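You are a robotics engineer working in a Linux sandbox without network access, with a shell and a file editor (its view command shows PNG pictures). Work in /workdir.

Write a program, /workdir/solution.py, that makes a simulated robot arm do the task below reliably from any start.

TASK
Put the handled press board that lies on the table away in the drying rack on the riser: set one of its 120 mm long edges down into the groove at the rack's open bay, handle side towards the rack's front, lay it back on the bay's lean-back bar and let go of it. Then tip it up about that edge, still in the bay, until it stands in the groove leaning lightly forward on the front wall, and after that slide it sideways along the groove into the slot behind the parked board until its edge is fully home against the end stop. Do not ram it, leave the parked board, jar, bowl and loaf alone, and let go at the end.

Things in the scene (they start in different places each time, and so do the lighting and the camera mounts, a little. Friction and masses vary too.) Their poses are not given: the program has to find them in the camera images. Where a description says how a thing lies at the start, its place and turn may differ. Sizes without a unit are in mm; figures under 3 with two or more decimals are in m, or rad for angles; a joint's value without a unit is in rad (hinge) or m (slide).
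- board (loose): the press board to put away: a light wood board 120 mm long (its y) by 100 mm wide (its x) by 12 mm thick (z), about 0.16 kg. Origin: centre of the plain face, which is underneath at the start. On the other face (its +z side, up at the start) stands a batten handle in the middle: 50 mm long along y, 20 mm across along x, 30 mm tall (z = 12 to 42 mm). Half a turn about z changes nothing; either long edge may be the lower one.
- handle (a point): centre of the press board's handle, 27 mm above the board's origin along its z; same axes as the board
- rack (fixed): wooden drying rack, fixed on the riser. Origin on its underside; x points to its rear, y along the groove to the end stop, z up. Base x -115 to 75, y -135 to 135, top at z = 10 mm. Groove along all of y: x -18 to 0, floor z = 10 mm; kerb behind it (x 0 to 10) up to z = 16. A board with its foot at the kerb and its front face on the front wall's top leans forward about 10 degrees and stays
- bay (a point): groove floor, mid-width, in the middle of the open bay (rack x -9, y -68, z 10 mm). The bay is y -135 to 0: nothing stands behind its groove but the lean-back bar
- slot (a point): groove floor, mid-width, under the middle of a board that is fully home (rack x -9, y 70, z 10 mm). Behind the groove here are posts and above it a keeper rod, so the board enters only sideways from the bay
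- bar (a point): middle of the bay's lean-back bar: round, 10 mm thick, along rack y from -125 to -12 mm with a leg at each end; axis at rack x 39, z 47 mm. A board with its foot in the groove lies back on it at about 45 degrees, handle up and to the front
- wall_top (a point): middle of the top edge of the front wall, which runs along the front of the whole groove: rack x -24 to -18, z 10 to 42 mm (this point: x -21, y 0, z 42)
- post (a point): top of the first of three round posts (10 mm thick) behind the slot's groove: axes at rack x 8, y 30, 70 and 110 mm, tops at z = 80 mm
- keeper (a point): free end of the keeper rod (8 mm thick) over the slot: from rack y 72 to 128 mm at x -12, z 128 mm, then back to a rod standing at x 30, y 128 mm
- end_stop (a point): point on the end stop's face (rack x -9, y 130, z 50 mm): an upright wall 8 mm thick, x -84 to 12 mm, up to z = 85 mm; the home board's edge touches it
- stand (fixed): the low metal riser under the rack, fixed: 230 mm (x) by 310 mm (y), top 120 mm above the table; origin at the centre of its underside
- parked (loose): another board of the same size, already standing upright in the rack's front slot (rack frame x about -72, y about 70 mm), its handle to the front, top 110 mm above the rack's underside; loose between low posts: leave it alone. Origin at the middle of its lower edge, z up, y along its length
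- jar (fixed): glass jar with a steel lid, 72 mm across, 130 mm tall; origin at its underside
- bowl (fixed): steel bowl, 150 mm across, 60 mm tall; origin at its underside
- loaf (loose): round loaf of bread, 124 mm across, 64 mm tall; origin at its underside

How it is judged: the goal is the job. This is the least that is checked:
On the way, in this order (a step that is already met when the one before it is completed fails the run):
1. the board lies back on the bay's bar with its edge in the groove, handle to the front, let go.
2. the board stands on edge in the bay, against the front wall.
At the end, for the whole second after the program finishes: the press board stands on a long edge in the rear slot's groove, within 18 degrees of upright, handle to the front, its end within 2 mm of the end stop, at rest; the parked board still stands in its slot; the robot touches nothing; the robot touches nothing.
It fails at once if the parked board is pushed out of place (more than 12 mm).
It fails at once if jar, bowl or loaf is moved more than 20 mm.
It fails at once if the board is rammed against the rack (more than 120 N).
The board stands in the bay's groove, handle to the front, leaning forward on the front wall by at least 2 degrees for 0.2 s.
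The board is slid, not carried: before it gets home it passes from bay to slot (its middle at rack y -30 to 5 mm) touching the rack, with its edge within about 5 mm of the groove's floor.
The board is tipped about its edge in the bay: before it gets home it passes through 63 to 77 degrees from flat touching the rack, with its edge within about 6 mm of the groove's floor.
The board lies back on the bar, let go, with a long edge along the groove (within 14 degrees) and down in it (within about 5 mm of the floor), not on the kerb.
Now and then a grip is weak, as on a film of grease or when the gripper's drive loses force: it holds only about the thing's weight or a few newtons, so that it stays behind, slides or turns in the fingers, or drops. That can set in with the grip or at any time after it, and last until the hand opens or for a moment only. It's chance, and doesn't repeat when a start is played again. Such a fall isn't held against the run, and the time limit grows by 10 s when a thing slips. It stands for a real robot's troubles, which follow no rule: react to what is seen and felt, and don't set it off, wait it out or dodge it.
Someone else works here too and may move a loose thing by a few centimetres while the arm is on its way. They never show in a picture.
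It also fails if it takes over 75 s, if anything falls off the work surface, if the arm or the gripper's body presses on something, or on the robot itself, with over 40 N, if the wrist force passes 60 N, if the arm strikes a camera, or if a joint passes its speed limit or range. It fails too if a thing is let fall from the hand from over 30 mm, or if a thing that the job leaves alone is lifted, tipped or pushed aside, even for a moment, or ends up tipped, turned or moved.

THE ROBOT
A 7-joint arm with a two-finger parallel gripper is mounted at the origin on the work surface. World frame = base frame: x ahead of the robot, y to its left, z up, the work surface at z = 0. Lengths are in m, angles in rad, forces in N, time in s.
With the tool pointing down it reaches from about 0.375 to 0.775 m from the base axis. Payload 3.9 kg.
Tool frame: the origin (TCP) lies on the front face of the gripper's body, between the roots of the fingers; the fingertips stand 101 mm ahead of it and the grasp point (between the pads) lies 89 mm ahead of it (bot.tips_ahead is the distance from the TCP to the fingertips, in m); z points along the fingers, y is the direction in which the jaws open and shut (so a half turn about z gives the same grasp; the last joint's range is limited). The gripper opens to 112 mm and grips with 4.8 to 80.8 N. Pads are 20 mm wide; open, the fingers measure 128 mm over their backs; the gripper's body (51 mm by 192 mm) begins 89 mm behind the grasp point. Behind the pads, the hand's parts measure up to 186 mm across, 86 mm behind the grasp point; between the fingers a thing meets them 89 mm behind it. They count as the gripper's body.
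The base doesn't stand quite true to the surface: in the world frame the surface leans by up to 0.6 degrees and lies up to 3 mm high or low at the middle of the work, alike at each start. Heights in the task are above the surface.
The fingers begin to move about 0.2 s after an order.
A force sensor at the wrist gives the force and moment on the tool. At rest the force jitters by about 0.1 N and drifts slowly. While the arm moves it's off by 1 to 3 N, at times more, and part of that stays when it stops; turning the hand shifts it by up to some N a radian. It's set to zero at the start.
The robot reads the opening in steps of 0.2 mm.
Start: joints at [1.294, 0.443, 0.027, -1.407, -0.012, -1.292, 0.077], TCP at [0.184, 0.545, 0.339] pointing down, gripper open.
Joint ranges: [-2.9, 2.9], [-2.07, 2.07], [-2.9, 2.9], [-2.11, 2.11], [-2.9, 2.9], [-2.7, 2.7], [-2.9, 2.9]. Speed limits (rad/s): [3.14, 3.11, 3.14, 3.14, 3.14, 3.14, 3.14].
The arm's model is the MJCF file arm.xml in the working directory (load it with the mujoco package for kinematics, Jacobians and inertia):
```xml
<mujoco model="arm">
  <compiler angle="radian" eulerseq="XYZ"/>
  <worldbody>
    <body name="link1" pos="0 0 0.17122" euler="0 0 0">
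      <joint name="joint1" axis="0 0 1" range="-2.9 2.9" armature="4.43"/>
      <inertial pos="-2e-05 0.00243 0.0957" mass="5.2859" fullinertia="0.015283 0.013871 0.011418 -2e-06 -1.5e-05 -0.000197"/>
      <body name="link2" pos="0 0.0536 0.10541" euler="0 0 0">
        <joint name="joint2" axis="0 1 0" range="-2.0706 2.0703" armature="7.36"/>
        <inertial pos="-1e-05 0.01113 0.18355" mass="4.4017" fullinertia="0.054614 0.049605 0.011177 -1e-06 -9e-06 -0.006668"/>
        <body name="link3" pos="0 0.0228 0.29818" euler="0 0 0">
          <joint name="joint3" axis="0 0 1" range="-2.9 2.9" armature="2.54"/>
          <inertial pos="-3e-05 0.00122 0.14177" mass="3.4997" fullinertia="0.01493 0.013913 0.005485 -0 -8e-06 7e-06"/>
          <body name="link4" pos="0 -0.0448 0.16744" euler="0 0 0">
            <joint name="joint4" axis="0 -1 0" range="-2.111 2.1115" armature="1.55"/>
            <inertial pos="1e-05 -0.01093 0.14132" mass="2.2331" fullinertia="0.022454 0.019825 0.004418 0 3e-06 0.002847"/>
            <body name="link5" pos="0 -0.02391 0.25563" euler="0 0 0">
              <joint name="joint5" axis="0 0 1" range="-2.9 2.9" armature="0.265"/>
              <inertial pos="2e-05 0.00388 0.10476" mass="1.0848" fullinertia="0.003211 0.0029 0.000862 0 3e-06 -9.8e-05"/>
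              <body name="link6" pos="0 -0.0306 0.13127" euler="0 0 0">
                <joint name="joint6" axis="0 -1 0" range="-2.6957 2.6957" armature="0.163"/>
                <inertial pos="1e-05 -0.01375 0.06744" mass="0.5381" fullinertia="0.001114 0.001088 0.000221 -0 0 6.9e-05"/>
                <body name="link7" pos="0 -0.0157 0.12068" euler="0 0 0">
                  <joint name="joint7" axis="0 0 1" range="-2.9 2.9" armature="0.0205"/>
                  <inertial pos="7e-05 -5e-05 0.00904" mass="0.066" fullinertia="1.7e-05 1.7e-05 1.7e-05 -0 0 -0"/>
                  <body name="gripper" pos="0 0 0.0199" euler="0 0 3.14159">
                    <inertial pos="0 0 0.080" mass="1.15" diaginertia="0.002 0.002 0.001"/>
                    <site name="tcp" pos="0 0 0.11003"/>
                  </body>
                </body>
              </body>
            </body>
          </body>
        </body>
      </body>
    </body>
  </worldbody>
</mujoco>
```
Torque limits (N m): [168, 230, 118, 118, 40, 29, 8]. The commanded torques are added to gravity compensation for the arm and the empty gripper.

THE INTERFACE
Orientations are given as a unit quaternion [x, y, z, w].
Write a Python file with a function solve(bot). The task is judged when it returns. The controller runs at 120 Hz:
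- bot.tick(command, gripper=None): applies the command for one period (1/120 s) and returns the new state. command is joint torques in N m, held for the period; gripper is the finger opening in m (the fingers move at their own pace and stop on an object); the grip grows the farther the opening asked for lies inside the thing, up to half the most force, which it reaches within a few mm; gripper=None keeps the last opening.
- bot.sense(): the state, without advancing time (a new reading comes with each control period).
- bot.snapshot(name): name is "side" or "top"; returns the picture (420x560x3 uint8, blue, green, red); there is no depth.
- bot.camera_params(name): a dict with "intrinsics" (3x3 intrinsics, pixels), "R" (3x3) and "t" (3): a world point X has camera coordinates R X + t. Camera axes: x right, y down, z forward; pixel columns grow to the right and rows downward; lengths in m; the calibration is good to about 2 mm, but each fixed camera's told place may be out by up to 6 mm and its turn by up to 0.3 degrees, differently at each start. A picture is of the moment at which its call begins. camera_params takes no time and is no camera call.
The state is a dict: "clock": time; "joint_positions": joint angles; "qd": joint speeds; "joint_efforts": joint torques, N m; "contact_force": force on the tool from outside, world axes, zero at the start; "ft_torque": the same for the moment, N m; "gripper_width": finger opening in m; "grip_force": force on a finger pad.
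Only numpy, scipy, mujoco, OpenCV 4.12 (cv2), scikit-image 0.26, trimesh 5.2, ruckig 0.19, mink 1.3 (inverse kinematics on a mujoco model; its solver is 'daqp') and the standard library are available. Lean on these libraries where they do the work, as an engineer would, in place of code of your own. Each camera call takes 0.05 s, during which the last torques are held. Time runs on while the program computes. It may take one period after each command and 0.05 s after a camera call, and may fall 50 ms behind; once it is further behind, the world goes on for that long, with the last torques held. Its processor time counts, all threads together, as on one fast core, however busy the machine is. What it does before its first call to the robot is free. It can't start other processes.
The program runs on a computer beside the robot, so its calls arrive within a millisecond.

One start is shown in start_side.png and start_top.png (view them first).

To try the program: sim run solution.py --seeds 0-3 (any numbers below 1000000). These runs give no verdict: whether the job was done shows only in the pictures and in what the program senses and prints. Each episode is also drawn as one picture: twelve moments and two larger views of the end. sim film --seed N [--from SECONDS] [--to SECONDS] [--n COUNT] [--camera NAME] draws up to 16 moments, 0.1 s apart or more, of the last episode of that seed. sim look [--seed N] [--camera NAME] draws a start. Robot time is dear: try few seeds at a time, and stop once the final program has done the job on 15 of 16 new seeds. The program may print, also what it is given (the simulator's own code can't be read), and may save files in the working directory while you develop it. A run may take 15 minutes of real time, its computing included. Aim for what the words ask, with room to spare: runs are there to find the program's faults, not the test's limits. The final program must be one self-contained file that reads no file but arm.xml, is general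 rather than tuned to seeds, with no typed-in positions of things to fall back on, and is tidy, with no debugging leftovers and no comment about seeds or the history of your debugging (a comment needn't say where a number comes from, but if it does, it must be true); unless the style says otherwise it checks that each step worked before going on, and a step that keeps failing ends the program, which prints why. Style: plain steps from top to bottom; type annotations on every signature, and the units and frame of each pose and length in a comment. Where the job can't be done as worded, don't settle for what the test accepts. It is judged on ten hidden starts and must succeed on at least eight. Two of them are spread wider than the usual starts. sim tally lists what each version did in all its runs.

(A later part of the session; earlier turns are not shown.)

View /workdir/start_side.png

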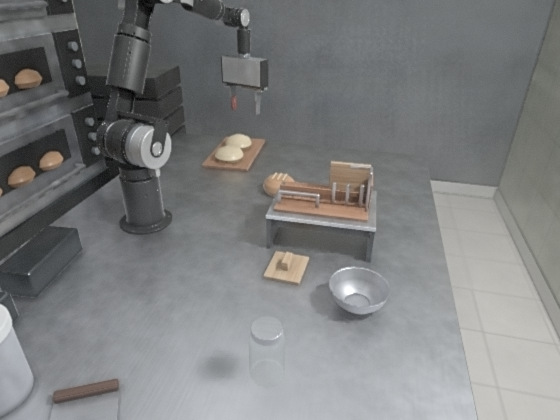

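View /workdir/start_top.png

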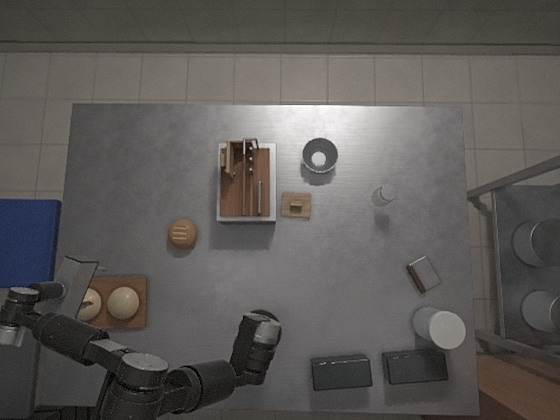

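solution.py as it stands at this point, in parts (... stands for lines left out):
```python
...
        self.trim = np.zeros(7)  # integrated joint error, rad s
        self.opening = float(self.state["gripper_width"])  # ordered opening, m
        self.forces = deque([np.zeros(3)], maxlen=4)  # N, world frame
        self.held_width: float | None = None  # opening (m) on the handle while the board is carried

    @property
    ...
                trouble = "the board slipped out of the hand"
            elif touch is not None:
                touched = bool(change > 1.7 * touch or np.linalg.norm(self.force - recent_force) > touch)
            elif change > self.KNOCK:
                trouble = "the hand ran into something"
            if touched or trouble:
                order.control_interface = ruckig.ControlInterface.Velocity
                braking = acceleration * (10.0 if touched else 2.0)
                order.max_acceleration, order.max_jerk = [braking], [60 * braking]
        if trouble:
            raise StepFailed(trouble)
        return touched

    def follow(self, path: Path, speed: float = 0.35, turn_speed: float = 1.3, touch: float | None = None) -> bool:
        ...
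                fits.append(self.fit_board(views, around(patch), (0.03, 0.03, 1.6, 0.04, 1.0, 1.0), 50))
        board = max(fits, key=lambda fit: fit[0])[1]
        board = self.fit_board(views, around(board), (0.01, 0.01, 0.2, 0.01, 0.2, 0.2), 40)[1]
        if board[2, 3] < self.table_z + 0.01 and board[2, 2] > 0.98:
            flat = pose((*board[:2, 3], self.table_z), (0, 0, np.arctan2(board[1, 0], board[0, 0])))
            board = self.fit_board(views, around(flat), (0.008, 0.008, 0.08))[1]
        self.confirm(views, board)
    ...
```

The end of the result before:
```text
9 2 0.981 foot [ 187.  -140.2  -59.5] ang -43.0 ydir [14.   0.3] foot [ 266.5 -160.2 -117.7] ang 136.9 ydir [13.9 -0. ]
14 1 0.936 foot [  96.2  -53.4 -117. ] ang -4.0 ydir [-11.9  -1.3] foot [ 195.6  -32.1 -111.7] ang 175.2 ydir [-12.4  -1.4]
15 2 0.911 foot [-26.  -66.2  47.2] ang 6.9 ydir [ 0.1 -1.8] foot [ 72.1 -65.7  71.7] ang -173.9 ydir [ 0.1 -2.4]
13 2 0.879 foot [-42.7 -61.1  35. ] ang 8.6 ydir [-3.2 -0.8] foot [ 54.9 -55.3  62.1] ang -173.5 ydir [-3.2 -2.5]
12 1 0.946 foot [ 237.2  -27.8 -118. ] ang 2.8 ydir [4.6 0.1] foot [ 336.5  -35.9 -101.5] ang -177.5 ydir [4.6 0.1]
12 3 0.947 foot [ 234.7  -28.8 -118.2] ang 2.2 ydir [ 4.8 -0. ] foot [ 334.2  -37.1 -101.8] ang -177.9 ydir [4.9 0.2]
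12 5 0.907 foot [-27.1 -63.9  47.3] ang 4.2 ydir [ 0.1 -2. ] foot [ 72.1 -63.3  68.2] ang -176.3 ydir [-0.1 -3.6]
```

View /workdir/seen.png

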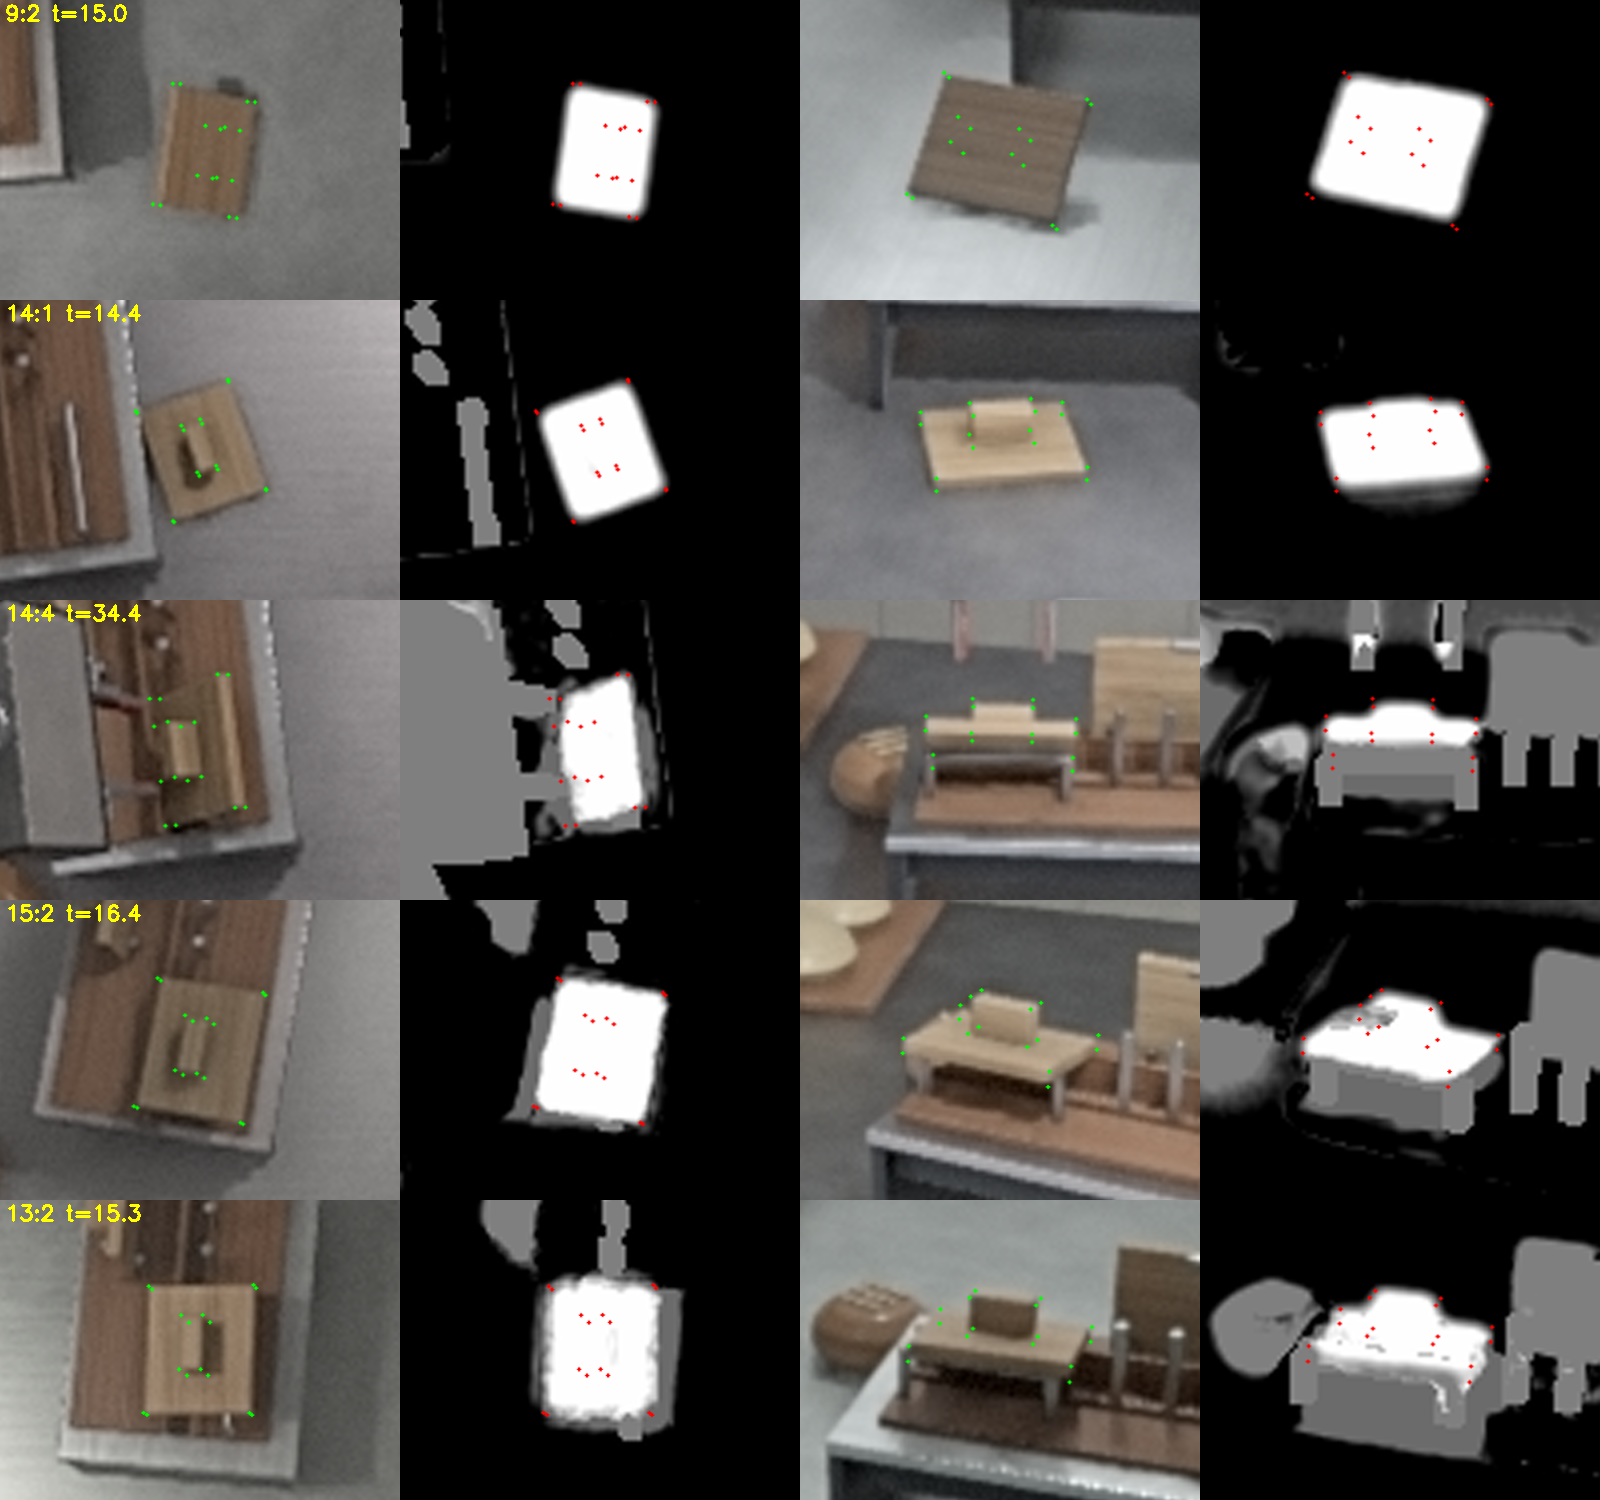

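```bash
cd /workdir; python3 - <<'E'
s=open('solution.py').read()
def rep(a,b):
    global s
    assert s.count(a)==1,(s.count(a),a)
    s=s.replace(a,b)
rep('''        if board[2, 3] < self.table_z + 0.01 and board[2, 2] > 0.98:
''','''        height, level = board[2, 3] - self.table_z, board[2, 2]  # m, cosine of the tilt
        if height < 0.06 and level < 0.9 and self.clearance(SLAB_SHAPE.edge_points, [board]) > 0.01:
            raise StepFailed("the board has fallen onto its handle and cannot be taken by it")
        if height < 0.01 and level > 0.98:
''')
rep("            elif change > self.KNOCK:\n","            elif min(change, np.linalg.norm(self.force - self.free_force)) > self.KNOCK:\n")
rep('''        if trouble:
            raise StepFailed(trouble)
''','''        self.free_force = start_force if touched or trouble else self.force
        if trouble:
            raise StepFailed(trouble)
''')
rep("        self.held_width: float","        self.free_force = np.zeros(3)  # last reading without contact; N, world frame\n        self.held_width: float")
open('solution.py','w').write(s)
E
cat solution.py | sed -n '1,75p'; awk 'length>120{print FILENAME": "FNR}' solution.py; sed -n '165,400p' solution.py
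```

```bash
cd /workdir; sed -n '/^class Scene/,$p' solution.py
```

```text
"""Put the press board away in the drying rack: lay it on the bar, tip it up, slide it home.

Lengths are in m, angles in rad, forces in N and times in s. A pose is a 4x4 matrix. Frames:
  world, rack, board: as in the task; the board's +x is taken to point away from its lower edge.
  hand: the tool's axes, with the origin at the grasp point between the pads.
"""
from __future__ import annotations

import itertools
from collections import deque
from dataclasses import dataclass, replace
from typing import Any, Callable

import cv2
import mink
import mujoco
import numpy as np
import ruckig
from scipy.interpolate import CubicSpline
from scipy.optimize import differential_evolution
from scipy.spatial.transform import Rotation

Array = np.ndarray
Span = tuple[float, float]
Box = tuple[Span, Span, Span]  # x, y and z ranges, m
Path = Callable[[float], Array]  # progress (0 to 1) -> hand pose, world frame

# The press board; m, board frame.
SLAB: Box = ((-0.050, 0.050), (-0.060, 0.060), (0.0, 0.012))
HANDLE: Box = ((-0.010, 0.010), (-0.025, 0.025), (0.012, 0.042))

# The rack; m, rack frame.
BASE: Box = ((-0.115, 0.075), (-0.135, 0.135), (0.0, 0.010))
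WALL: Box = ((-0.024, -0.018), (-0.135, 0.135), (0.010, 0.042))
END_STOP: Box = ((-0.084, 0.012), (0.130, 0.138), (0.010, 0.085))
PARKED: Box = ((-0.078, -0.066), (0.010, 0.130), (0.010, 0.110))
BAR: Box = ((0.034, 0.044), (-0.125, -0.012), (0.042, 0.052))
BAR_LEGS: list[Box] = [((0.034, 0.044), (y - 0.005, y + 0.005), (0.010, 0.042)) for y in BAR[1]]
POSTS: list[Box] = [((0.003, 0.013), (y - 0.005, y + 0.005), (0.020, 0.080)) for y in (0.03, 0.07, 0.11)]
RISER_TOP: Box = ((-0.140, 0.100), (-0.168, 0.168), (-0.018, 0.0))  # padded: the rack may sit off-centre
RISER_LEGS: list[Box] = [(RISER_TOP[0], y, (-0.120, 0.0)) for y in ((-0.168, -0.125), (0.125, 0.168))]
RACK_PARTS: list[Box] = [
    BASE, WALL, END_STOP, BAR, *BAR_LEGS, *POSTS,
    ((-0.115, -0.058), (0.006, 0.134), (0.010, 0.112)),  # parked board and its handle, at any lean
    ((-0.016, 0.034), (0.068, 0.132), (0.010, 0.132)),  # keeper
]
FLOOR_Z = 0.010  # groove floor
BAY_Y, HOME_Y = -0.066, 0.070  # the board's middle in the bay and when home
REST_X = -0.007  # lower edge of the plain face when the board lies on the bar

# Angles of the board from flat, rad.
ENTRY_ANGLE, REST_ANGLE, STANDING_ANGLE = np.radians([55.0, 44.0, 100.5])

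# Heights above the work surface and radii, m.
RISER_HEIGHT = 0.120
SAFE_HEIGHT = 0.290  # above everything in the scene
BOWL_RADIUS, BOWL_HEIGHT = 0.075, 0.060
JAR_RADIUS, JAR_HEIGHT, LID_RADIUS = 0.036, 0.130, 0.030
WORK_AREA = ((0.18, 0.88), (-0.65, 0.60))  # x and y ranges searched for things; m, world frame

# The hand; m, hand frame.
GRASP_AHEAD = 0.089  # from the TCP to the grasp point
TIPS = 0.012  # from the grasp point to the fingertips
HAND_BODY: Box = ((-0.026, 0.026), (-0.096, 0.096), (-0.200, -0.086))
WRIST: Box = ((-0.045, 0.045), (-0.045, 0.045), (-0.360, -0.200))
FINGER: Box = ((-0.010, 0.010), (0.0, 0.009), (-0.086, TIPS))  # the +y finger of the shut hand

PERIOD = 1 / 120
TRIES = 4
LAST_TRY_BY = 62.0  # no later try could end within the time limit, s
LEAST_AGREEMENT = 0.35  # see board_agreement


class StepFailed(Exception):
    """A step did not work; the message says why."""
        self.edge_points, self.edge_steps, *self.edge_normals = np.array(edges, np.float32).swapaxes(0, 1)


SLAB_SHAPE, HANDLE_SHAPE = Shape(SLAB, 0.006), Shape(HANDLE, 0.007)
BASE_SHAPE, WALL_TOP_SHAPE = Shape(BASE, 0.006), Shape((*WALL[:2], (WALL[2][1],) * 2), 0.008)
ROD_SHAPES = [Shape(box, 0.005) for box in (BAR, *BAR_LEGS, *POSTS)]
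ROUGH_RACK_SHAPES = [Shape(box, 0.018) for box in (BASE, WALL, END_STOP, PARKED)]
BODY_POINTS = np.vstack([Shape(box, 0.012).edge_points for box in (HAND_BODY, WRIST)]
                        + [Shape(HAND_BODY, 0.020).face_points])
FINGER_POINTS = Shape(FINGER, 0.008).edge_points


def hand_points(opening: float) -> Array:
    """Points on the hand's surface with the jaws `opening` (m) apart; m, hand frame."""
    finger = FINGER_POINTS + (0, opening / 2, 0)
    return np.vstack([BODY_POINTS, finger, finger * (1, -1, 1)])


# ---------------------------------------------------------------- the arm

class Arm:
    """Joint servo with force-guarded moves of the hand."""

    BANDWIDTH = 26.0  # rad/s
    STIFFNESS = np.array([0.0, 0.0, 0.0, 0.0, 40.0, 40.0, 10.0])  # added at the wrist, N m/rad
    DRY_FRICTION = np.array([8.5, 14.0, 5.2, 5.3, 1.7, 1.2, 0.45])  # N m
    VISCOUS_FRICTION = np.array([9.0, 13.0, 4.5, 4.5, 0.8, 0.8, 0.3])  # N m s/rad
    TORQUE_LIMITS = np.array([168.0, 230.0, 118.0, 118.0, 40.0, 29.0, 8.0])  # N m
    JOINT_SPEED = 1.8  # rad/s
    JOINT_ACCELERATION = 10.0  # rad/s^2
    KNOCK = 18.0  # a force change that stops any move, N

    def __init__(self, bot: Any) -> None:
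        spec = mujoco.MjSpec.from_file("arm.xml")
        spec.body("gripper").add_site(name="hand", pos=spec.site("tcp").pos + (0, 0, GRASP_AHEAD))
        spec.joint("joint3").range = (-0.9, 0.9)  # keeps the elbow up
        spec.option.gravity = (0, 0, 0)  # the robot compensates gravity itself
        self.model = spec.compile()
        self.data = mujoco.MjData(self.model)
        self.kinematics = mink.Configuration(self.model)
        self.reach_task = mink.FrameTask("hand", "site", position_cost=1.0, orientation_cost=0.3)
        self.elbow_task = mink.DampingTask(self.model, cost=[0, 0, 0.02, 0, 0, 0, 0])
        self.limits = [mink.ConfigurationLimit(self.model, min_distance_from_limits=0.04)]
        self.bot = bot
        self.state = bot.sense()
        self.parked_joints = np.array(self.state["joint_positions"])  # rad; out of the cameras' way
        self.joints, self.speeds = self.parked_joints.copy(), np.zeros(7)  # set point; rad, rad/s
        self.trim = np.zeros(7)  # integrated joint error, rad s
        self.opening = float(self.state["gripper_width"])  # ordered opening, m
        self.forces = deque([np.zeros(3)], maxlen=4)  # N, world frame
        self.free_force = np.zeros(3)  # last reading without contact; N, world frame
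        self.held_width: float | None = None  # opening (m) on the handle while the board is carried

    @property
    def force(self) -> Array:
        """Smoothed force on the hand; N, world frame."""
        return np.mean(self.forces, axis=0)

    @property
    def hand(self) -> Array:
        """Hand pose at the set point, world frame."""
        return self.hand_at(self.joints)

    def hand_at(self, joints: Array) -> Array:
        """Hand pose (world) for joint angles (rad)."""
        self.kinematics.update(joints)
        return self.kinematics.get_transform_frame_to_world("hand", "site").as_matrix()

    def links(self) -> Array:
        """Origins of the arm's links from base to gripper; m, world frame."""
        self.kinematics.update(self.joints)
        return self.kinematics.data.xpos.copy()

    def servo(self, joints: Array) -> None:
        """Track the next joint set point (rad) for one period."""
        speeds = (joints - self.joints) / PERIOD
        error = self.joints - self.state["joint_positions"]
        self.trim = np.clip(self.trim + error * PERIOD, -0.003, 0.003)
        drive = error + 5.0 * self.trim
        self.data.qpos, self.data.qvel = self.joints, speeds
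        self.data.qacc = ((speeds - self.speeds) / PERIOD + self.BANDWIDTH ** 2 * drive
                          + 1.8 * self.BANDWIDTH * ((speeds + self.speeds) / 2 - self.state["qd"]))
        mujoco.mj_inverse(self.model, self.data)
        friction = self.DRY_FRICTION * np.tanh(speeds / 0.003) + self.VISCOUS_FRICTION * speeds
        torques = self.data.qfrc_inverse + self.STIFFNESS * drive + friction
        self.joints, self.speeds = joints, speeds
        self.state = self.bot.tick(np.clip(torques, -self.TORQUE_LIMITS, self.TORQUE_LIMITS), gripper=self.opening)
        self.forces.append(np.array(self.state["contact_force"]))

    def wait(self, seconds: float = PERIOD) -> None:
        """Hold still for `seconds` (s)."""
        for _ in range(round(seconds / PERIOD)):
            self.servo(self.joints)

    def jaws(self, opening: float) -> float:
        """Order an opening (m), wait for the fingers to stop, and return the opening reached (m)."""
        self.opening = opening
        self.wait(0.3)
        for _ in range(25):
            before = self.state["gripper_width"]
            self.wait(0.1)
            if abs(self.state["gripper_width"] - before) < 0.0003:
                break
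        return float(self.state["gripper_width"])

    def solve_joints(self, target: Array, guess: Array, rounds: int) -> Array:
        """Joint angles (rad) near `guess` for a hand pose (world); fails if it is out of reach."""
        self.kinematics.update(guess)
        self.reach_task.set_target(mink.SE3.from_matrix(target))
        for _ in range(rounds):
            step = mink.solve_ik(self.kinematics, [self.reach_task, self.elbow_task], 1.0, "daqp",
                                 damping=1e-6, limits=self.limits)
            self.kinematics.integrate_inplace(step / max(1.0, np.abs(step).max() / 0.5), 1.0)
        if np.linalg.norm(self.reach_task.compute_error(self.kinematics)) > 0.002:
            raise StepFailed("a pose is out of the arm's reach")
        return self.kinematics.q

    def facing(self, target: Array) -> Array:
        """Joint angles (rad) of the start posture, turned towards a pose (world)."""
        return np.array([np.arctan2(target[1, 3], target[0, 3]), *self.parked_joints[1:]])

    def half_turns(self, target: Array) -> list[Array]:
        """No turn and a half turn (hand frame) for a hand pose (world), the one easier on the wrist first."""
        easy = inverse(target) @ nearer_half_turn(target, self.hand_at(self.facing(target)))
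        return [easy, easy @ HALF_TURN]

    def joints_for(self, target: Array) -> Array:
        """Joint angles (rad), elbow up, for a hand pose (world)."""
        return self.solve_joints(target, self.facing(target), 14)

    def trace(self, path: Path, joints: Array, steps: int) -> Array:
        """Joint angles (rad) at even steps along a path, starting from `joints` (rad)."""
        rows = [joints]
        for s in np.linspace(0.0, 1.0, steps + 1)[1:]:
            rows.append(self.solve_joints(path(s), rows[-1], 4))
        self.wait()
        return np.array(rows)

    def can_reach(self, waypoints: list[Array], joints: Array | None = None) -> bool:
        """Whether the hand can pass straight through the poses (world), from `joints` (rad) if given."""
        try:
            joints = self.joints_for(waypoints[0]) if joints is None else joints
            for start, end in itertools.pairwise(waypoints):
                rows = self.trace(line(start, end), joints, 6)
                if np.abs(rows[:, 6]).max() > self.model.jnt_range[6, 1] - 0.15:
                    return False
                joints = rows[-1]
        except StepFailed:
            return False
        return True

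    def run(self, joints_at: Callable[[float], Array], rate: float, acceleration: float,
            touch: float | None) -> bool:
        """Run a path's progress from 0 to 1 (limits in 1/s, 1/s^2); True if a `touch` (N) ended it."""
        planner, order, output = ruckig.Ruckig(1, PERIOD), ruckig.InputParameter(1), ruckig.OutputParameter(1)
        order.current_position, order.target_position = [0.0], [1.0]
        order.max_velocity, order.max_acceleration, order.max_jerk = [rate], [acceleration], [12 * acceleration]
        start_force = recent_force = self.force
        touched, trouble, result = False, None, ruckig.Result.Working
        while result == ruckig.Result.Working:
            result = planner.update(order, output)
            output.pass_to_input(order)
            self.servo(joints_at(output.new_position[0]))
            if touched or trouble:
                continue
            recent_force = recent_force + (self.force - recent_force) * PERIOD / 0.6  # follows sensor drift
            change = np.linalg.norm(self.force - start_force)
            if self.held_width is not None and self.state["gripper_width"] < self.held_width - 0.008:
                trouble = "the board slipped out of the hand"
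            elif touch is not None:
                touched = bool(change > 1.7 * touch or np.linalg.norm(self.force - recent_force) > touch)
            elif min(change, np.linalg.norm(self.force - self.free_force)) > self.KNOCK:
                trouble = "the hand ran into something"
            if touched or trouble:
                order.control_interface = ruckig.ControlInterface.Velocity
                braking = acceleration * (10.0 if touched else 2.0)
                order.max_acceleration, order.max_jerk = [braking], [60 * braking]
        self.free_force = start_force if touched or trouble else self.force
        if trouble:
            raise StepFailed(trouble)
        return touched

    def follow(self, path: Path, speed: float = 0.35, turn_speed: float = 1.3, touch: float | None = None) -> bool:
        """Move the hand along a path (m/s, rad/s); True if a force step of `touch` (N) stopped it."""
        if touch is not None:
            self.wait(0.12)  # lets the force reading settle
        knots = np.linspace(0.0, 1.0, 13)
        joints_at = CubicSpline(knots, self.trace(path, self.joints, len(knots) - 1))
        length = np.linalg.norm(np.diff([path(s)[:3, 3] for s in knots], axis=0), axis=1).sum() + 1e-4  # m
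        angle = np.linalg.norm(turn_between(path(0.0), path(1.0))) + 1e-4  # rad
        travel, bend = (np.abs(joints_at(knots, order)).max() + 1e-4 for order in (1, 2))  # rad
        rate = min(speed / length, turn_speed / angle, self.JOINT_SPEED / travel,
                   np.sqrt(self.JOINT_ACCELERATION / bend))
        acceleration = min((0.9 if touch is None else 0.3) / length, 3.0 / angle, self.JOINT_ACCELERATION / travel)
        return self.run(joints_at, rate, acceleration, touch)

    def move(self, target: Array, speed: float = 0.35, touch: float | None = None) -> bool:
        """Move the hand straight to a pose (world) at `speed` (m/s); True if a `touch` (N) stopped it."""
        return self.follow(line(self.hand, target), speed, touch=touch)

    def shift(self, offset: Array, speed: float = 0.35, touch: float | None = None) -> bool:
        """Move the hand by `offset` (m, world) at `speed` (m/s); True if a `touch` (N) stopped it."""
        return self.move(pose(offset) @ self.hand, speed, touch)

    def press(self, direction: Array, distance: float, touch: float) -> Array:
        """Push along a unit `direction` (world) for at most `distance` (m) until a firm stop (`touch`, N).

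        Friction at the fingers can wedge a thing, and backing off frees it, so a stop counts only when
        it is met twice at the same place. Returns the hand's measured pose (world) there, and backs off.
        """
        end, reached = pose(distance * direction) @ self.hand, -np.inf
        for _ in range(6):
            if not self.move(end, 0.012, touch):
                break
            stop = self.hand_at(self.state["joint_positions"])
            self.shift(-0.005 * direction)
            if stop[:3, 3] @ direction - reached < 0.0008:
                return stop
            reached = stop[:3, 3] @ direction
        raise StepFailed("no firm stop was felt")

    def swing(self, goal: Array) -> None:
        """Rise above everything, then go to the joint angles `goal` (rad)."""
        self.move(overhead(self.hand))
        start = self.joints

        def joints_at(s: float) -> Array:
            return start + s * (goal - start) - 4 * s * (1 - s) * arch * np.eye(7)[1]

        for arch in (0.0, 0.1, 0.2, 0.35):  # raising of the shoulder that keeps the hand from dipping, rad
            heights = [lowest(self.hand_at(joints_at(s))) for s in np.linspace(0.0, 1.0, 11)]  # m
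            if min(heights) > min(SAFE_HEIGHT, heights[-1]) - 0.015:
                break
        else:
            raise StepFailed("there is no safe way for the arm")
        travel = np.max(np.abs(goal - start) + 4 * arch * np.eye(7)[1]) + 1e-4  # rad
```

```text
class Scene:
    """Where things are, from the two cameras. Poses and points are in the world frame, m."""

    def __init__(self, arm: Arm) -> None:
        self.arm = arm
        self.cameras: dict[str, Camera] = {}
        for name in ("top", "side"):
            told = arm.bot.camera_params(name)
            self.cameras[name] = Camera(*(np.array(told[key], float) for key in ("intrinsics", "R", "t")))
        views = self.pictures(3)
        self.rack = self.find_rack(*views)
        self.board = self.find_board_on_table(views)
        self.bowl, self.jar = self.find_bowl_and_jar(views)
        self.groove_shift = 0.0  # where the groove is felt less where it is seen; m along rack x
        # What tells the board from the other wood later on: its hue, and what stood where without it.
        board_hue = views[0].hue_at(apply(self.board, SLAB_SHAPE.face_points))
        self.rack_hues = [view.hue_at(apply(self.rack, BASE_SHAPE.face_points)) for view in views]
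        self.hue_gap = max(board_hue - self.rack_hues[0], 0.05)
        self.backgrounds = views
        for view in views:
            start_place = view.silhouette([apply(self.board, corners(box)) for box in (SLAB, HANDLE)], 4)
            view.wood[start_place], view.slope[start_place] = -1.0, 0.0

    def pictures(self, count: int) -> list[View]:
        """The top and the side view, each the mean of `count` pictures."""
        views = []
        for name, camera in self.cameras.items():
            shots = []
            for _ in range(count):
                self.arm.wait(0.05)
                shots.append(self.arm.bot.snapshot(name))
            views.append(View(camera, np.mean(shots, axis=0, dtype=np.float32)))
        return views

    def search(self, score: Callable[[Array], Array], build: Callable[[Array], Array], reach: tuple[float, ...],
               rounds: int = 30) -> tuple[float, Array]:
        """Best score and pose among `build(offsets)` with offsets (m, rad) within +-`reach`."""
        def cost(offsets: Array) -> Array:
            self.arm.wait()
            return -score(build(offsets.T))

        result = differential_evolution(
            cost, [(-r, r) for r in reach], strategy="randtobest1bin", maxiter=rounds, popsize=14, tol=0.0,
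            mutation=(0.4, 0.9), recombination=0.9, x0=np.zeros(len(reach)), polish=False, vectorized=True,
            updating="deferred", rng=0)
        return -float(result.fun), build(result.x[None])[0]

    def find_rack(self, top: View, side: View) -> Array:
        """The rack's pose. Also trims both cameras so that they agree on it."""
        guesses = [patch @ turn @ pose((-np.mean(BASE[0]), 0, 0))
                   for patch in top.patches(top.wood, RISER_HEIGHT, 0.03) for turn in (np.eye(4), HALF_TURN)]
        if not guesses:
            raise StepFailed("the rack is not in the picture")
        fits = [self.search(lambda p: rough_rack_score(top, p), around(g), (0.05, 0.05, 0.7), 20) for g in guesses]
        rack = max(fits, key=lambda fit: fit[0])[1]
        rack = self.search(lambda p: rack_score(top, p), around(rack), (0.01, 0.01, 0.06), 20)[1]
        from_side = self.search(lambda p: rack_score(side, p), around(rack), (0.045, 0.025), 20)[1]
        # Least-squares meeting point of the two lines of sight and the riser's known height.
        sightings = [(top.camera, rack[:3, 3].copy()), (side.camera, from_side[:3, 3])]
        normal, right = np.diag([0.0, 0.0, 3.0]), np.array([0.0, 0.0, 3.0 * RISER_HEIGHT])
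        for camera, point in sightings:
            ray = (point - camera.centre) / np.linalg.norm(point - camera.centre)
            across = np.eye(3) - np.outer(ray, ray)
            normal, right = normal + across, right + across @ point
        rack[:3, 3] = np.linalg.solve(normal, right)
        for camera, point in sightings:
            camera.K[:2, 2] += camera.project(point) - camera.project(rack[:3, 3])
        return rack

    def find_board_on_table(self, views: list[View]) -> Array:
        """The board's pose at the start, flat on the table."""
        top = views[0]
        on_rack = top.silhouette([apply(self.rack, corners(box)) for box in RACK_PARTS], 2)
        top.board = np.where(on_rack, np.float32(0), top.wood)
        guesses = [at_height(patch, self.table_z) for patch in top.patches(top.board, SLAB[2][1], 0.005)]
        fits = [self.search(lambda p: board_score([top], p), around(g), (0.02, 0.02, 1.6)) for g in guesses]
        if not fits:
            raise StepFailed("the board is not in the picture")
        return self.fit_board(views, around(max(fits, key=lambda fit: fit[0])[1]), (0.008, 0.008, 0.08))[1]

    def find_bowl_and_jar(self, views: list[View]) -> tuple[Array, Array]:
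        """The points on the table under the bowl and under the jar."""
        grid = floor_grid(0.003)
        free = np.any(np.abs(apply(inverse(self.rack), grid)[..., :2] - (np.mean(BASE[0]), 0)) > (0.14, 0.18), axis=2)
        free &= lookup(views[0].wood, views[0].camera.project(grid + (0, 0, JAR_HEIGHT))) < 0
        bowl = find_rim(views, grid, free, BOWL_RADIUS, BOWL_HEIGHT)
        self.arm.wait(0.05)
        free &= np.linalg.norm(grid - bowl, axis=2) > 0.1
        return bowl, find_rim(views, grid, free, LID_RADIUS, JAR_HEIGHT)

    @property
    def table_z(self) -> float:
        """Height of the work surface; m, world frame."""
        return self.rack[2, 3] - RISER_HEIGHT

    def paleness(self, view: View, rack_hue: float) -> Array:
        """Map that is +1 on wood of the board's hue and -1 on the rack's wood and on grey."""
        return np.minimum(view.wood, np.clip(4.0 * ((view.hue - rack_hue) / self.hue_gap - 0.5), -1.0, 1.0))

    def look(self) -> list[View]:
        """Fresh views, with the evidence for the board worked out."""
        views = self.pictures(1)
        cube = corners(((-0.05, 0.05),) * 3)
        hiders = [np.vstack([a + cube, b + cube]) for a, b in itertools.pairwise(self.arm.links())]
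        half = self.arm.state["gripper_width"] / 2
        finger = corners(FINGER) + (0, half, 0)
        hiders += [apply(self.arm.hand, part) for part in (corners(HAND_BODY), finger, finger * (1, -1, 1))]
        hiders.append(self.jar + np.vstack([circle(LID_RADIUS, JAR_HEIGHT - drop) for drop in (0.0, 0.015)]))
        hiders.append(self.bowl + np.vstack([circle(BOWL_RADIUS, BOWL_HEIGHT), circle(0.6 * BOWL_RADIUS, 0.0)]))
        hiders += [apply(self.rack, corners(box)) for box in (BAR, *BAR_LEGS, *POSTS)]
        for view, before, rack_hue in zip(views, self.backgrounds, self.rack_hues):
            # Before other wood only the hue marks the board, and in deep shade not even that.
            pale = self.paleness(view, rack_hue)
            changed = np.clip(cv2.blur(np.abs(view.light - before.light), (3, 3)) / 0.06 - 0.7, 0.0, 1.0)
            on_wood = np.where(self.paleness(before, rack_hue) > -0.3, np.minimum(pale, 0.5 * changed), pale)
            on_wood = np.maximum(on_wood, np.minimum(view.wood, 0.85 * changed - 1.0))
            view.board = np.where(cv2.dilate(before.wood, np.ones((3, 3))) > -0.5, on_wood, view.wood)
            hidden = view.silhouette(hiders, 1)
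            view.board[hidden] = np.maximum(np.where(view.hue > rack_hue / 2, view.board, 0.0)[hidden], 0.0)
            # Edges that were there from the start, and the robot's own, say nothing about the board.
            old = np.clip(2.0 * cv2.transform(view.slope * before.slope, np.ones((1, 2))), 0.0, 1.0)
            view.slope *= np.where(hidden & (view.wood < -0.9), 0.0, 1.0 - old)[..., None]
            self.arm.wait(0.02)
        return views

    def fit_board(self, views: list[View], build: Callable[[Array], Array], reach: tuple[float, ...],
                  rounds: int = 30) -> tuple[float, Array]:
        """Best score and board pose among `build(offsets)` with offsets (m, rad) within +-`reach`."""
        return self.search(lambda poses: board_score(views, poses), build, reach, rounds)

    def confirm(self, views: list[View], board: Array) -> None:
        """Take `board` (world) as the board's pose if the views bear it out; fail if they do not."""
        if board_agreement(views, board) < LEAST_AGREEMENT:
            raise StepFailed("the board is not seen")
        self.board = board

    def see_board(self, build: Callable[[Array], Array], reach: tuple[float, ...]) -> Array:
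        """Look for the board where it is expected (offsets in m, rad) and return its pose."""
        views = self.look()
        self.confirm(views, self.fit_board(views, build, reach, 8 * len(reach))[1])
        return self.board

    def search_for_board(self) -> None:
        """Find the board wherever it has come to lie."""
        views = self.look()
        standing = self.rack @ on_edge(0.0, 0.0, FLOOR_Z, STANDING_ANGLE)
        fits = [self.fit_board(views, around(standing), (0.005, 0.09, 0.03, 0.012, 0.03, 0.3))]
        for height in (self.table_z, self.rack[2, 3] + 0.04):
            for patch in views[0].patches(views[0].board, height, 0.002):
                fits.append(self.fit_board(views, around(patch), (0.03, 0.03, 1.6, 0.04, 1.0, 1.0), 50))
        board = max(fits, key=lambda fit: fit[0])[1]
        board = self.fit_board(views, around(board), (0.01, 0.01, 0.2, 0.01, 0.2, 0.2), 40)[1]
        height, level = board[2, 3] - self.table_z, board[2, 2]  # m, cosine of the tilt
        if height < 0.06 and level < 0.9 and self.clearance(SLAB_SHAPE.edge_points, [board]) > 0.01:
            raise StepFailed("the board has fallen onto its handle and cannot be taken by it")
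        if height < 0.01 and level > 0.98:
            flat = pose((*board[:2, 3], self.table_z), (0, 0, np.arctan2(board[1, 0], board[0, 0])))
            board = self.fit_board(views, around(flat), (0.008, 0.008, 0.08))[1]
        self.confirm(views, board)

    def clearance(self, points: Array, poses: list[Array]) -> float:
        """Least distance (m) from local points (m), put at each pose, to the rack, riser, bowl or jar."""
        world = np.vstack([apply(frame, points) for frame in poses])
        local = apply(inverse(self.rack), world)
        gaps = [np.abs(local - np.mean(box, axis=1)) - np.ptp(box, axis=1) / 2
                for box in (*RACK_PARTS, RISER_TOP, *RISER_LEGS)]
        for base, radius, height in ((self.bowl, BOWL_RADIUS, BOWL_HEIGHT), (self.jar, JAR_RADIUS, JAR_HEIGHT)):
            gaps.append(np.column_stack([np.hypot(*(world - base)[:, :2].T) - radius, world[:, 2] - height]))
        return float(min(np.min(np.linalg.norm(np.maximum(gap, 0.0), axis=1) + np.minimum(gap.max(axis=1), 0.0))
                         for gap in gaps))

    def in_groove(self) -> tuple[float, float] | None:
        """The board's rack y (m) and angle from flat (rad) if it was last seen with a long edge in the groove."""
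        board = nearer_half_turn(inverse(self.rack) @ self.board, on_edge(0.0, 0.0, 0.0, ENTRY_ANGLE))
        y, angle = float(board[1, 3]), float(np.arctan2(board[2, 0], board[0, 0]))
        raised, _, off_plane = apply(inverse(on_edge(REST_X, y, FLOOR_Z, angle)), board[:3, 3])  # m, board frame
        seated = -0.012 < raised < 0.006 and abs(off_plane) < 0.011
        return (y, angle) if seated and board[1, 1] > np.cos(0.15) and angle > REST_ANGLE - 0.15 else None

    def lies_on_bar(self) -> bool:
        """Whether the board was last seen lying back on the bar with its edge in the groove."""
        place = self.in_groove()
        return place is not None and abs(place[0] - BAY_Y) < 0.025 and place[1] < REST_ANGLE + 0.12

    def stands(self) -> bool:
        """Whether the board was last seen standing in the groove, leaning forward."""
        place = self.in_groove()
        return place is not None and place[1] > STANDING_ANGLE - 0.12


# ---------------------------------------------------------------- step 1: lay the board on the bar

@dataclass
class Grasp:
    """A way to take the board by its handle."""

    board: Array  # board pose, world frame, +x towards the edge that will be uppermost
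    hand: Array  # hand pose, board frame
    width: float  # of the handle between the pads, m
    opening: float  # of the jaws on the way in, m

    def approach(self, distance: float) -> Array:
        """Hand pose (world) `distance` (m) short of the grasp."""
        return self.board @ self.hand @ pose((0, 0, -distance))

    @property
    def load(self) -> Array:
        """Points on the board and on the hand that holds it; m, board frame."""
        return np.vstack([SLAB_SHAPE.edge_points[::2], apply(self.hand, hand_points(self.width))])


GRASP_HEIGHT = 0.032  # of the grasp point; m, board frame
STANDOFF = 0.065  # from the grasp to where the hand takes a last look, m
ENTRY_X, ENTRY_Z = 0.003, 0.024  # lower edge between wall and bar, above the kerb; m, rack frame
OVER_BAY = on_edge(-0.038, BAY_Y, 0.078, 0.0)  # board flat above wall and bar, rack frame
OVER_GROOVE = on_edge(ENTRY_X, BAY_Y, 0.055, ENTRY_ANGLE)  # board tilted for entry, rack frame


def choose_grasp(arm: Arm, scene: Scene) -> Grasp:
    """The grasp to use: square across the handle if the wide hand has room, else slanted or on its ends."""
    styles = [(np.pi / 2, 0.0, 0.020, 0.060), (np.pi / 2, 0.0, 0.020, 0.042)]  # turn, slant, width, opening
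    styles += [(np.pi / 2, slant, 0.020, 0.052) for slant in (0.35, -0.35, 0.6, -0.6)]
    styles += [(0.0, slant, 0.050, 0.085) for slant in (0.5, 0.8)]
    in_bay = [scene.rack @ on_edge(REST_X, BAY_Y, FLOOR_Z, angle) for angle in (ENTRY_ANGLE, REST_ANGLE)]
    way_to_bay = [scene.rack @ OVER_BAY, scene.rack @ OVER_GROOVE, *in_bay]
    ranked = []
    for rank, (turn, slant, width, opening) in enumerate(styles):
        hand = pose((0, 0, GRASP_HEIGHT), (0, 0, turn)) @ pose(rotvec=(0, np.pi + slant, 0))
        if scene.clearance(hand_points(width), [board @ hand for board in in_bay]) < 0.006:
            continue
        for board in (scene.board, scene.board @ HALF_TURN):
            grasp = Grasp(board, hand, width, opening)
            way_in = [grasp.approach(distance) for distance in (0.0, STANDOFF / 2, STANDOFF)]
            room = scene.clearance(hand_points(opening), way_in + [pose((0, 0, z)) @ way_in[-1] for z in (0.05, 0.1)])
            if room > 0.002 and way_in[0][2, 2] < -0.3:
                effort = 0.001 * rank + 0.0003 * np.linalg.norm(turn_between(board, in_bay[0]))
                ranked.append((effort - min(room, 0.016), grasp))
            arm.wait()
    for _, option in sorted(ranked, key=lambda entry: entry[0]):
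        for turn in arm.half_turns(way_to_bay[0] @ option.hand):
            grasp = replace(option, hand=option.hand @ turn)
            hover, holding = grasp.approach(STANDOFF), grasp.approach(0.0)
            if arm.can_reach([overhead(hover), holding, overhead(holding), *(b @ grasp.hand for b in way_to_bay)]):
                return grasp
    raise StepFailed("there is no room or reach to take the board by its handle")


def grip_handle(arm: Arm, scene: Scene) -> Grasp:
    """Go to the board, follow it if it has been moved meanwhile, and grip its handle."""
    grasp = choose_grasp(arm, scene)
    for _ in range(TRIES):
        arm.opening = grasp.opening
        hover = grasp.approach(STANDOFF)
        if np.linalg.norm(turn_between(arm.hand, hover)) > 0.5 or np.linalg.norm((arm.hand - hover)[:3, 3]) > 0.1:
            arm.swing(arm.joints_for(overhead(hover)))
        arm.move(hover)
        planned = scene.board
        change = inverse(planned) @ scene.see_board(around(planned), (0.06, 0.06, 0.7))
        if np.linalg.norm(change[:3, 3]) < 0.007 and abs(change[1, 0]) < 0.12:
            break
        print("The board has been moved; following it.")
        grasp = choose_grasp(arm, scene)
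    else:
        raise StepFailed("the board does not stay put")
    if arm.move(grasp.approach(0.0), 0.045, touch=5.0):
        short = np.linalg.norm((arm.hand - grasp.approach(0.0))[:3, 3])
        arm.move(arm.hand @ pose((0, 0, -0.004)))
        if short > 0.008:
            raise StepFailed("the fingers met something on the way to the handle")
    width = arm.jaws(0.0)
    if abs(width - grasp.width) > 0.004:
        raise StepFailed(f"the jaws closed to {1000 * width:.0f} mm, not on the handle")
    arm.held_width = width
    grasp.hand = inverse(grasp.board) @ arm.hand
    return grasp


def lift(arm: Arm, scene: Scene, grasp: Grasp) -> None:
    """Raise the board a little, stepping aside if the riser or the bowl overhangs it, and test the grip."""
    firm_grip = arm.state["grip_force"]
    sidesteps = [np.zeros(3)]  # m, world frame
    if grasp.board[2, 3] < RISER_HEIGHT / 2:
        sidesteps += [step for length in (0.02, 0.045, 0.075) for step in circle(length, 0.0)[::2]]
    best_room, best_step = -np.inf, sidesteps[0]
    for step in sidesteps:
        column = [pose(step + (0, 0, rise)) @ grasp.board for rise in (0.025, 0.065, 0.11)]
        room = scene.clearance(grasp.load, column)
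        arm.wait()
        if room > best_room:
            best_room, best_step = room, step
        if room > 0.012:
            break
    arm.shift(best_step + (0, 0, 0.025), 0.1)
    if arm.state["grip_force"] < 0.75 * firm_grip:
        raise StepFailed("the grip has gone weak")


def let_go(arm: Arm) -> None:
    """Open the jaws a little and draw the hand straight back."""
    arm.held_width = None
    if arm.opening < arm.state["gripper_width"] - 0.002:
        arm.jaws(min(arm.state["gripper_width"] + 0.016, 0.11))
    arm.move(arm.hand @ pose((0, 0, -0.06)), 0.15)


def put_down(arm: Arm, scene: Scene) -> None:
    """After a failure: lower the board, if it is still held, until it rests on something, and let go."""
    width, arm.held_width = arm.held_width, None
    arm.wait(0.15)
    if width is not None and arm.state["gripper_width"] > width - 0.008:
        arm.move(at_height(arm.hand, scene.table_z + GRASP_HEIGHT - 0.012), 0.03, touch=3.0)
    let_go(arm)


def pick_up(arm: Arm, scene: Scene) -> Grasp:
    """Grip the handle and lift; if the grip does not hold, set the board back and take it anew."""
    for _ in range(TRIES):
        grasp = grip_handle(arm, scene)
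        try:
            lift(arm, scene, grasp)
            return grasp
        except StepFailed as reason:
            print(f"{arm.state['clock']:.1f} s: {reason}; gripping again")
        put_down(arm, scene)
    raise StepFailed("the grip does not hold")


def carry_to_bay(arm: Arm, scene: Scene, grasp: Grasp) -> None:
    """Bring the board over the bay, no higher than need be, and tilt it above the groove."""
    lifted, over_bay = arm.hand @ inverse(grasp.hand), scene.rack @ OVER_BAY
    route = [at_height(lifted, max(over_bay[2, 3], lifted[2, 3] + 0.03)), over_bay]
    crossing = line(*route)
    if scene.clearance(grasp.load, [crossing(s) for s in np.linspace(0, 1, 12)]) < 0.012:
        route = [at_height(lifted, SAFE_HEIGHT + 0.03), at_height(over_bay, SAFE_HEIGHT), over_bay]
    for board in (*route, scene.rack @ OVER_GROOVE):
        arm.move(board @ grasp.hand)


def see_board_in_hand(arm: Arm, scene: Scene, grasp: Grasp) -> Array:
    """The hand's pose in the board frame as seen now: the board may have slid or turned between the pads."""
    hand, board_in_hand = arm.hand, inverse(grasp.hand)

    def slipped(offsets: Array) -> Array:
        """Board poses (world) for rows of a shift (m, hand frame) and, optionally, a turn between the pads (rad)."""
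        turns = offsets[:, 3:].sum(axis=1, keepdims=True) * [0, 1, 0]
        return hand @ pose(offsets[:, :3], turns) @ board_in_hand

    views = scene.look()
    square_score, square = scene.fit_board(views, slipped, (0.03, 0.015, 0.025), 24)
    turned_score, turned = scene.fit_board(views, slipped, (0.03, 0.015, 0.025, 0.7))
    scene.confirm(views, turned if turned_score > 1.025 * square_score else square)
    return inverse(scene.board) @ hand


def set_down_in_groove(arm: Arm, scene: Scene, hand_on_board: Array) -> None:
    """Feel for the front wall and the groove's floor with the board's edge, then lay it on the bar."""
    rear, along, up = scene.rack[:3, :3].T
    entry = scene.rack @ on_edge(ENTRY_X, BAY_Y, ENTRY_Z, ENTRY_ANGLE) @ hand_on_board
    if scene.clearance(hand_points(arm.held_width), [entry]) < 0.004:
        raise StepFailed("the board has turned too far in the hand")
    if arm.move(entry, 0.04, touch=5.0):
        raise StepFailed("the board met something above the groove")
    # A weak grip gives way before wall or floor is felt; the look after letting go tells how it went.
    arm.shift(-0.020 * rear, 0.012, touch=2.5)
    arm.shift(0.002 * rear)
    arm.shift(-0.022 * up, 0.012, touch=2.5)
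    arm.shift(0.0015 * up)
    start = arm.hand
    foot = pose(apply(start @ inverse(hand_on_board), (SLAB[0][0], 0, 0)))
    lay_back = (ENTRY_ANGLE - REST_ANGLE) * along
    arm.follow(lambda s: foot @ pose(rotvec=s * lay_back) @ inverse(foot) @ start, turn_speed=0.25, touch=3.0)


def lay_on_bar(arm: Arm, scene: Scene) -> None:
    """Step 1: set the board's edge into the bay's groove, lay it back on the bar and let go."""
    if scene.lies_on_bar():
        return
    grasp = pick_up(arm, scene)
    carry_to_bay(arm, scene, grasp)
    set_down_in_groove(arm, scene, see_board_in_hand(arm, scene, grasp))
    let_go(arm)
    scene.see_board(around(scene.rack @ on_edge(REST_X, BAY_Y, FLOOR_Z, REST_ANGLE)), (0.02, 0.03, 0.3, 0.02, 0.3, 0.3))
    if not scene.lies_on_bar():
        raise StepFailed("the board does not lie on the bar with its edge in the groove")


# ---------------------------------------------------------------- step 2: tip it up

FORK_OPENING = 0.046  # m
FORK_REACH = 0.078  # from the board's lower edge to the fingertips, m


def go_over(arm: Arm, scene: Scene, target: Array, onward: list[Array]) -> Array:
    """Bring the hand over the board to a pose (world), or its half turn, from which `onward` is in reach.

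    Returns the turn that was used (hand frame).
    """
    distance = np.linalg.norm((arm.hand - target)[:3, 3])  # m
    for turn in arm.half_turns(target):
        hop = line(arm.hand, target @ turn, hop=distance / 4)
        if (distance < 0.2 and np.linalg.norm(turn_between(arm.hand, target @ turn)) < 2.0
                and scene.clearance(hand_points(0.07), [hop(s) for s in np.linspace(0.0, 1.0, 8)]) > 0.008
                and arm.can_reach([arm.hand] + [p @ turn for p in (target, *onward)], arm.joints)):
            arm.follow(hop)
            return turn
    for turn in arm.half_turns(target):
        if arm.can_reach([p @ turn for p in (overhead(target), target, *onward)]):
            arm.swing(arm.joints_for(overhead(target) @ turn))
            arm.move(target @ turn)
            return turn
    raise StepFailed("the board is out of the arm's reach")


def tip_up(arm: Arm, scene: Scene) -> None:
    """Step 2: straddle the board's upper edge with open jaws and swing it up onto the front wall."""
    if scene.stands():
        return
    if scene.in_groove() is None:
        lay_on_bar(arm, scene)
    y, seen_angle = scene.in_groove()
    start = REST_ANGLE if scene.lies_on_bar() else seen_angle
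    along_board = pose(rotvec=(0, -np.pi / 2, 0)) @ pose(rotvec=(0, 0, np.pi / 2))

    def fork(angle: float, reach: float = FORK_REACH, across: float = FORK_OPENING / 2) -> Array:
        """Hand pose (world) at a board angle (rad); its middle is `across` (m) before the plain face."""
        place = pose((reach + TIPS + SLAB[0][0], 0, across))
        return scene.rack @ on_edge(REST_X, y, FLOOR_Z, angle) @ place @ along_board

    straddling, outside = (fork(start, reach, SLAB[2][1] / 2) for reach in (FORK_REACH, 0.125))
    nearly_up, past_wall = max(start, np.radians(78.0)), np.radians(112.0)
    if scene.clearance(hand_points(FORK_OPENING), [straddling, fork(nearly_up), fork(STANDING_ANGLE)]) < 0.003:
        raise StepFailed("there is no room for the hand at the board's upper edge")
    arm.opening = FORK_OPENING
    turn = go_over(arm, scene, outside, [straddling, fork(nearly_up), fork(past_wall)])
    if arm.move(straddling @ turn, 0.045, touch=5.0):
        raise StepFailed("the fingers met something at the board's upper edge")
    arm.move(fork(start) @ turn, 0.04)
    if arm.follow(lambda s: fork(start + s * (nearly_up - start)) @ turn, turn_speed=0.5, touch=8.0):
        raise StepFailed("the board jammed while being tipped")
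    if not arm.follow(lambda s: fork(nearly_up + s * (past_wall - nearly_up)) @ turn, turn_speed=0.2, touch=3.5):
        raise StepFailed("the board did not come up against the front wall")
    rear, along, up = scene.rack[:3, :3].T
    arm.shift(0.005 * rear)
    hand = inverse(scene.rack) @ arm.press(-rear, 0.02, touch=3.0)
    # The rear fingertip lay on the standing board, which fixes the groove's place by touch.
    fingertip = apply(hand @ inverse(along_board @ turn), (-TIPS, 0, -FORK_OPENING / 2))
    scene.groove_shift = fingertip[0] - (fingertip[2] - FLOOR_Z) / np.tan(STANDING_ANGLE)
    arm.shift(0.005 * rear + 0.045 * up, 0.2)
    arm.shift(-0.08 * along)  # out of the top camera's way
    see_board_standing(scene, y)
    if not scene.stands():
        raise StepFailed("the board does not stand against the front wall")


def see_board_standing(scene: Scene, y: float) -> None:
    """Look for the board standing in the groove near rack `y` (m)."""
    scene.see_board(lambda o: scene.rack @ on_edge(o[:, 0], y + o[:, 1], FLOOR_Z + 0.002, STANDING_ANGLE + o[:, 2]),
                    (0.004, 0.03, 0.4))


# ---------------------------------------------------------------- step 3: slide it home

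PUSH_HEIGHT = 0.062  # of the fingertips; m, rack frame


def slide_home(arm: Arm, scene: Scene) -> None:
    """Step 3: push the board's trailing end with shut fingers until the end stop is felt."""
    place = scene.in_groove()
    if place is None or place[0] < POSTS[0][1][1] + SLAB[1][0]:  # not yet held up by the posts
        tip_up(arm, scene)
    y = scene.in_groove()[0]
    _, along, up = scene.rack[:3, :3].T
    x = apply(on_edge(scene.groove_shift, 0.0, FLOOR_Z, STANDING_ANGLE), (0.01, 0, SLAB[2][1] / 2))[0]

    def pusher(board_y: float, rake: float) -> Array:
        """Hand pose (world), fingertips leading by `rake` (rad), at the end of a board at rack `board_y` (m)."""
        tips = pose((x, board_y + SLAB[1][0] + FINGER[0][0], PUSH_HEIGHT), (np.pi + rake, 0, 0))
        return scene.rack @ tips @ pose((0, 0, -TIPS), (0, 0, np.pi / 2))

    starts = {rake: pusher(y - 0.02, rake) for rake in (0.14, 0.0, -0.1)}
    rake = next((r for r, start in starts.items() if arm.can_reach([start @ arm.half_turns(start)[0]])), None)
    if rake is None:
        raise StepFailed("the board's end is out of the arm's reach")
    behind = starts[rake]
    arm.opening = 0.0
    turn = go_over(arm, scene, pose(0.065 * up) @ behind, [behind, pusher(HOME_Y + 0.02, rake)])
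    if arm.move(behind @ turn, 0.05, touch=5.0):
        raise StepFailed("the fingers met something behind the board's end")
    for _ in range(TRIES):
        if not arm.move(pusher(HOME_Y - 0.016, rake) @ turn, 0.05, touch=4.5):
            break
        arm.shift(-0.005 * along)  # frees the board if it has wedged
    else:
        raise StepFailed("the board sticks in the groove")
    stop = arm.press(along, 0.036, touch=4.5)
    if (pusher(HOME_Y, rake) - stop)[:3, 3] @ along > 0.011:
        raise StepFailed("the board stops short of the end stop")
    arm.shift(-0.02 * along)
    arm.swing(arm.parked_joints)
    see_board_standing(scene, HOME_Y)
    place = scene.in_groove()
    if place is None or abs(place[0] - HOME_Y) > 0.01:
        raise StepFailed("the board is not seen standing at the end stop")


# ---------------------------------------------------------------- the job

def attempt(name: str, step: Callable[[Arm, Scene], None], arm: Arm, scene: Scene) -> None:
    """Run a step; when it fails, let go, clear the view, find the board again and repeat it."""
    for count in itertools.count(1):
        try:
            step(arm, scene)
            print(f"{arm.state['clock']:.1f} s: {name}: done")
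            return
        except StepFailed as reason:
            print(f"{arm.state['clock']:.1f} s: {name}: {reason}")
        put_down(arm, scene)
        arm.swing(arm.parked_joints)
        if count == TRIES or arm.state["clock"] > LAST_TRY_BY:
            raise StepFailed(f"could not {name} (tries: {count})")
        scene.search_for_board()


def solve(bot: Any) -> None:
    """Do the job, or print why it could not be done."""
    cv2.setNumThreads(1)
    arm = Arm(bot)
    try:
        scene = Scene(arm)
        attempt("lay the board on the bar", lay_on_bar, arm, scene)
        attempt("tip the board up", tip_up, arm, scene)
        attempt("slide the board home", slide_home, arm, scene)
    except StepFailed as reason:
        print(f"Stopped: {reason}.")
    arm.wait(0.3)
```

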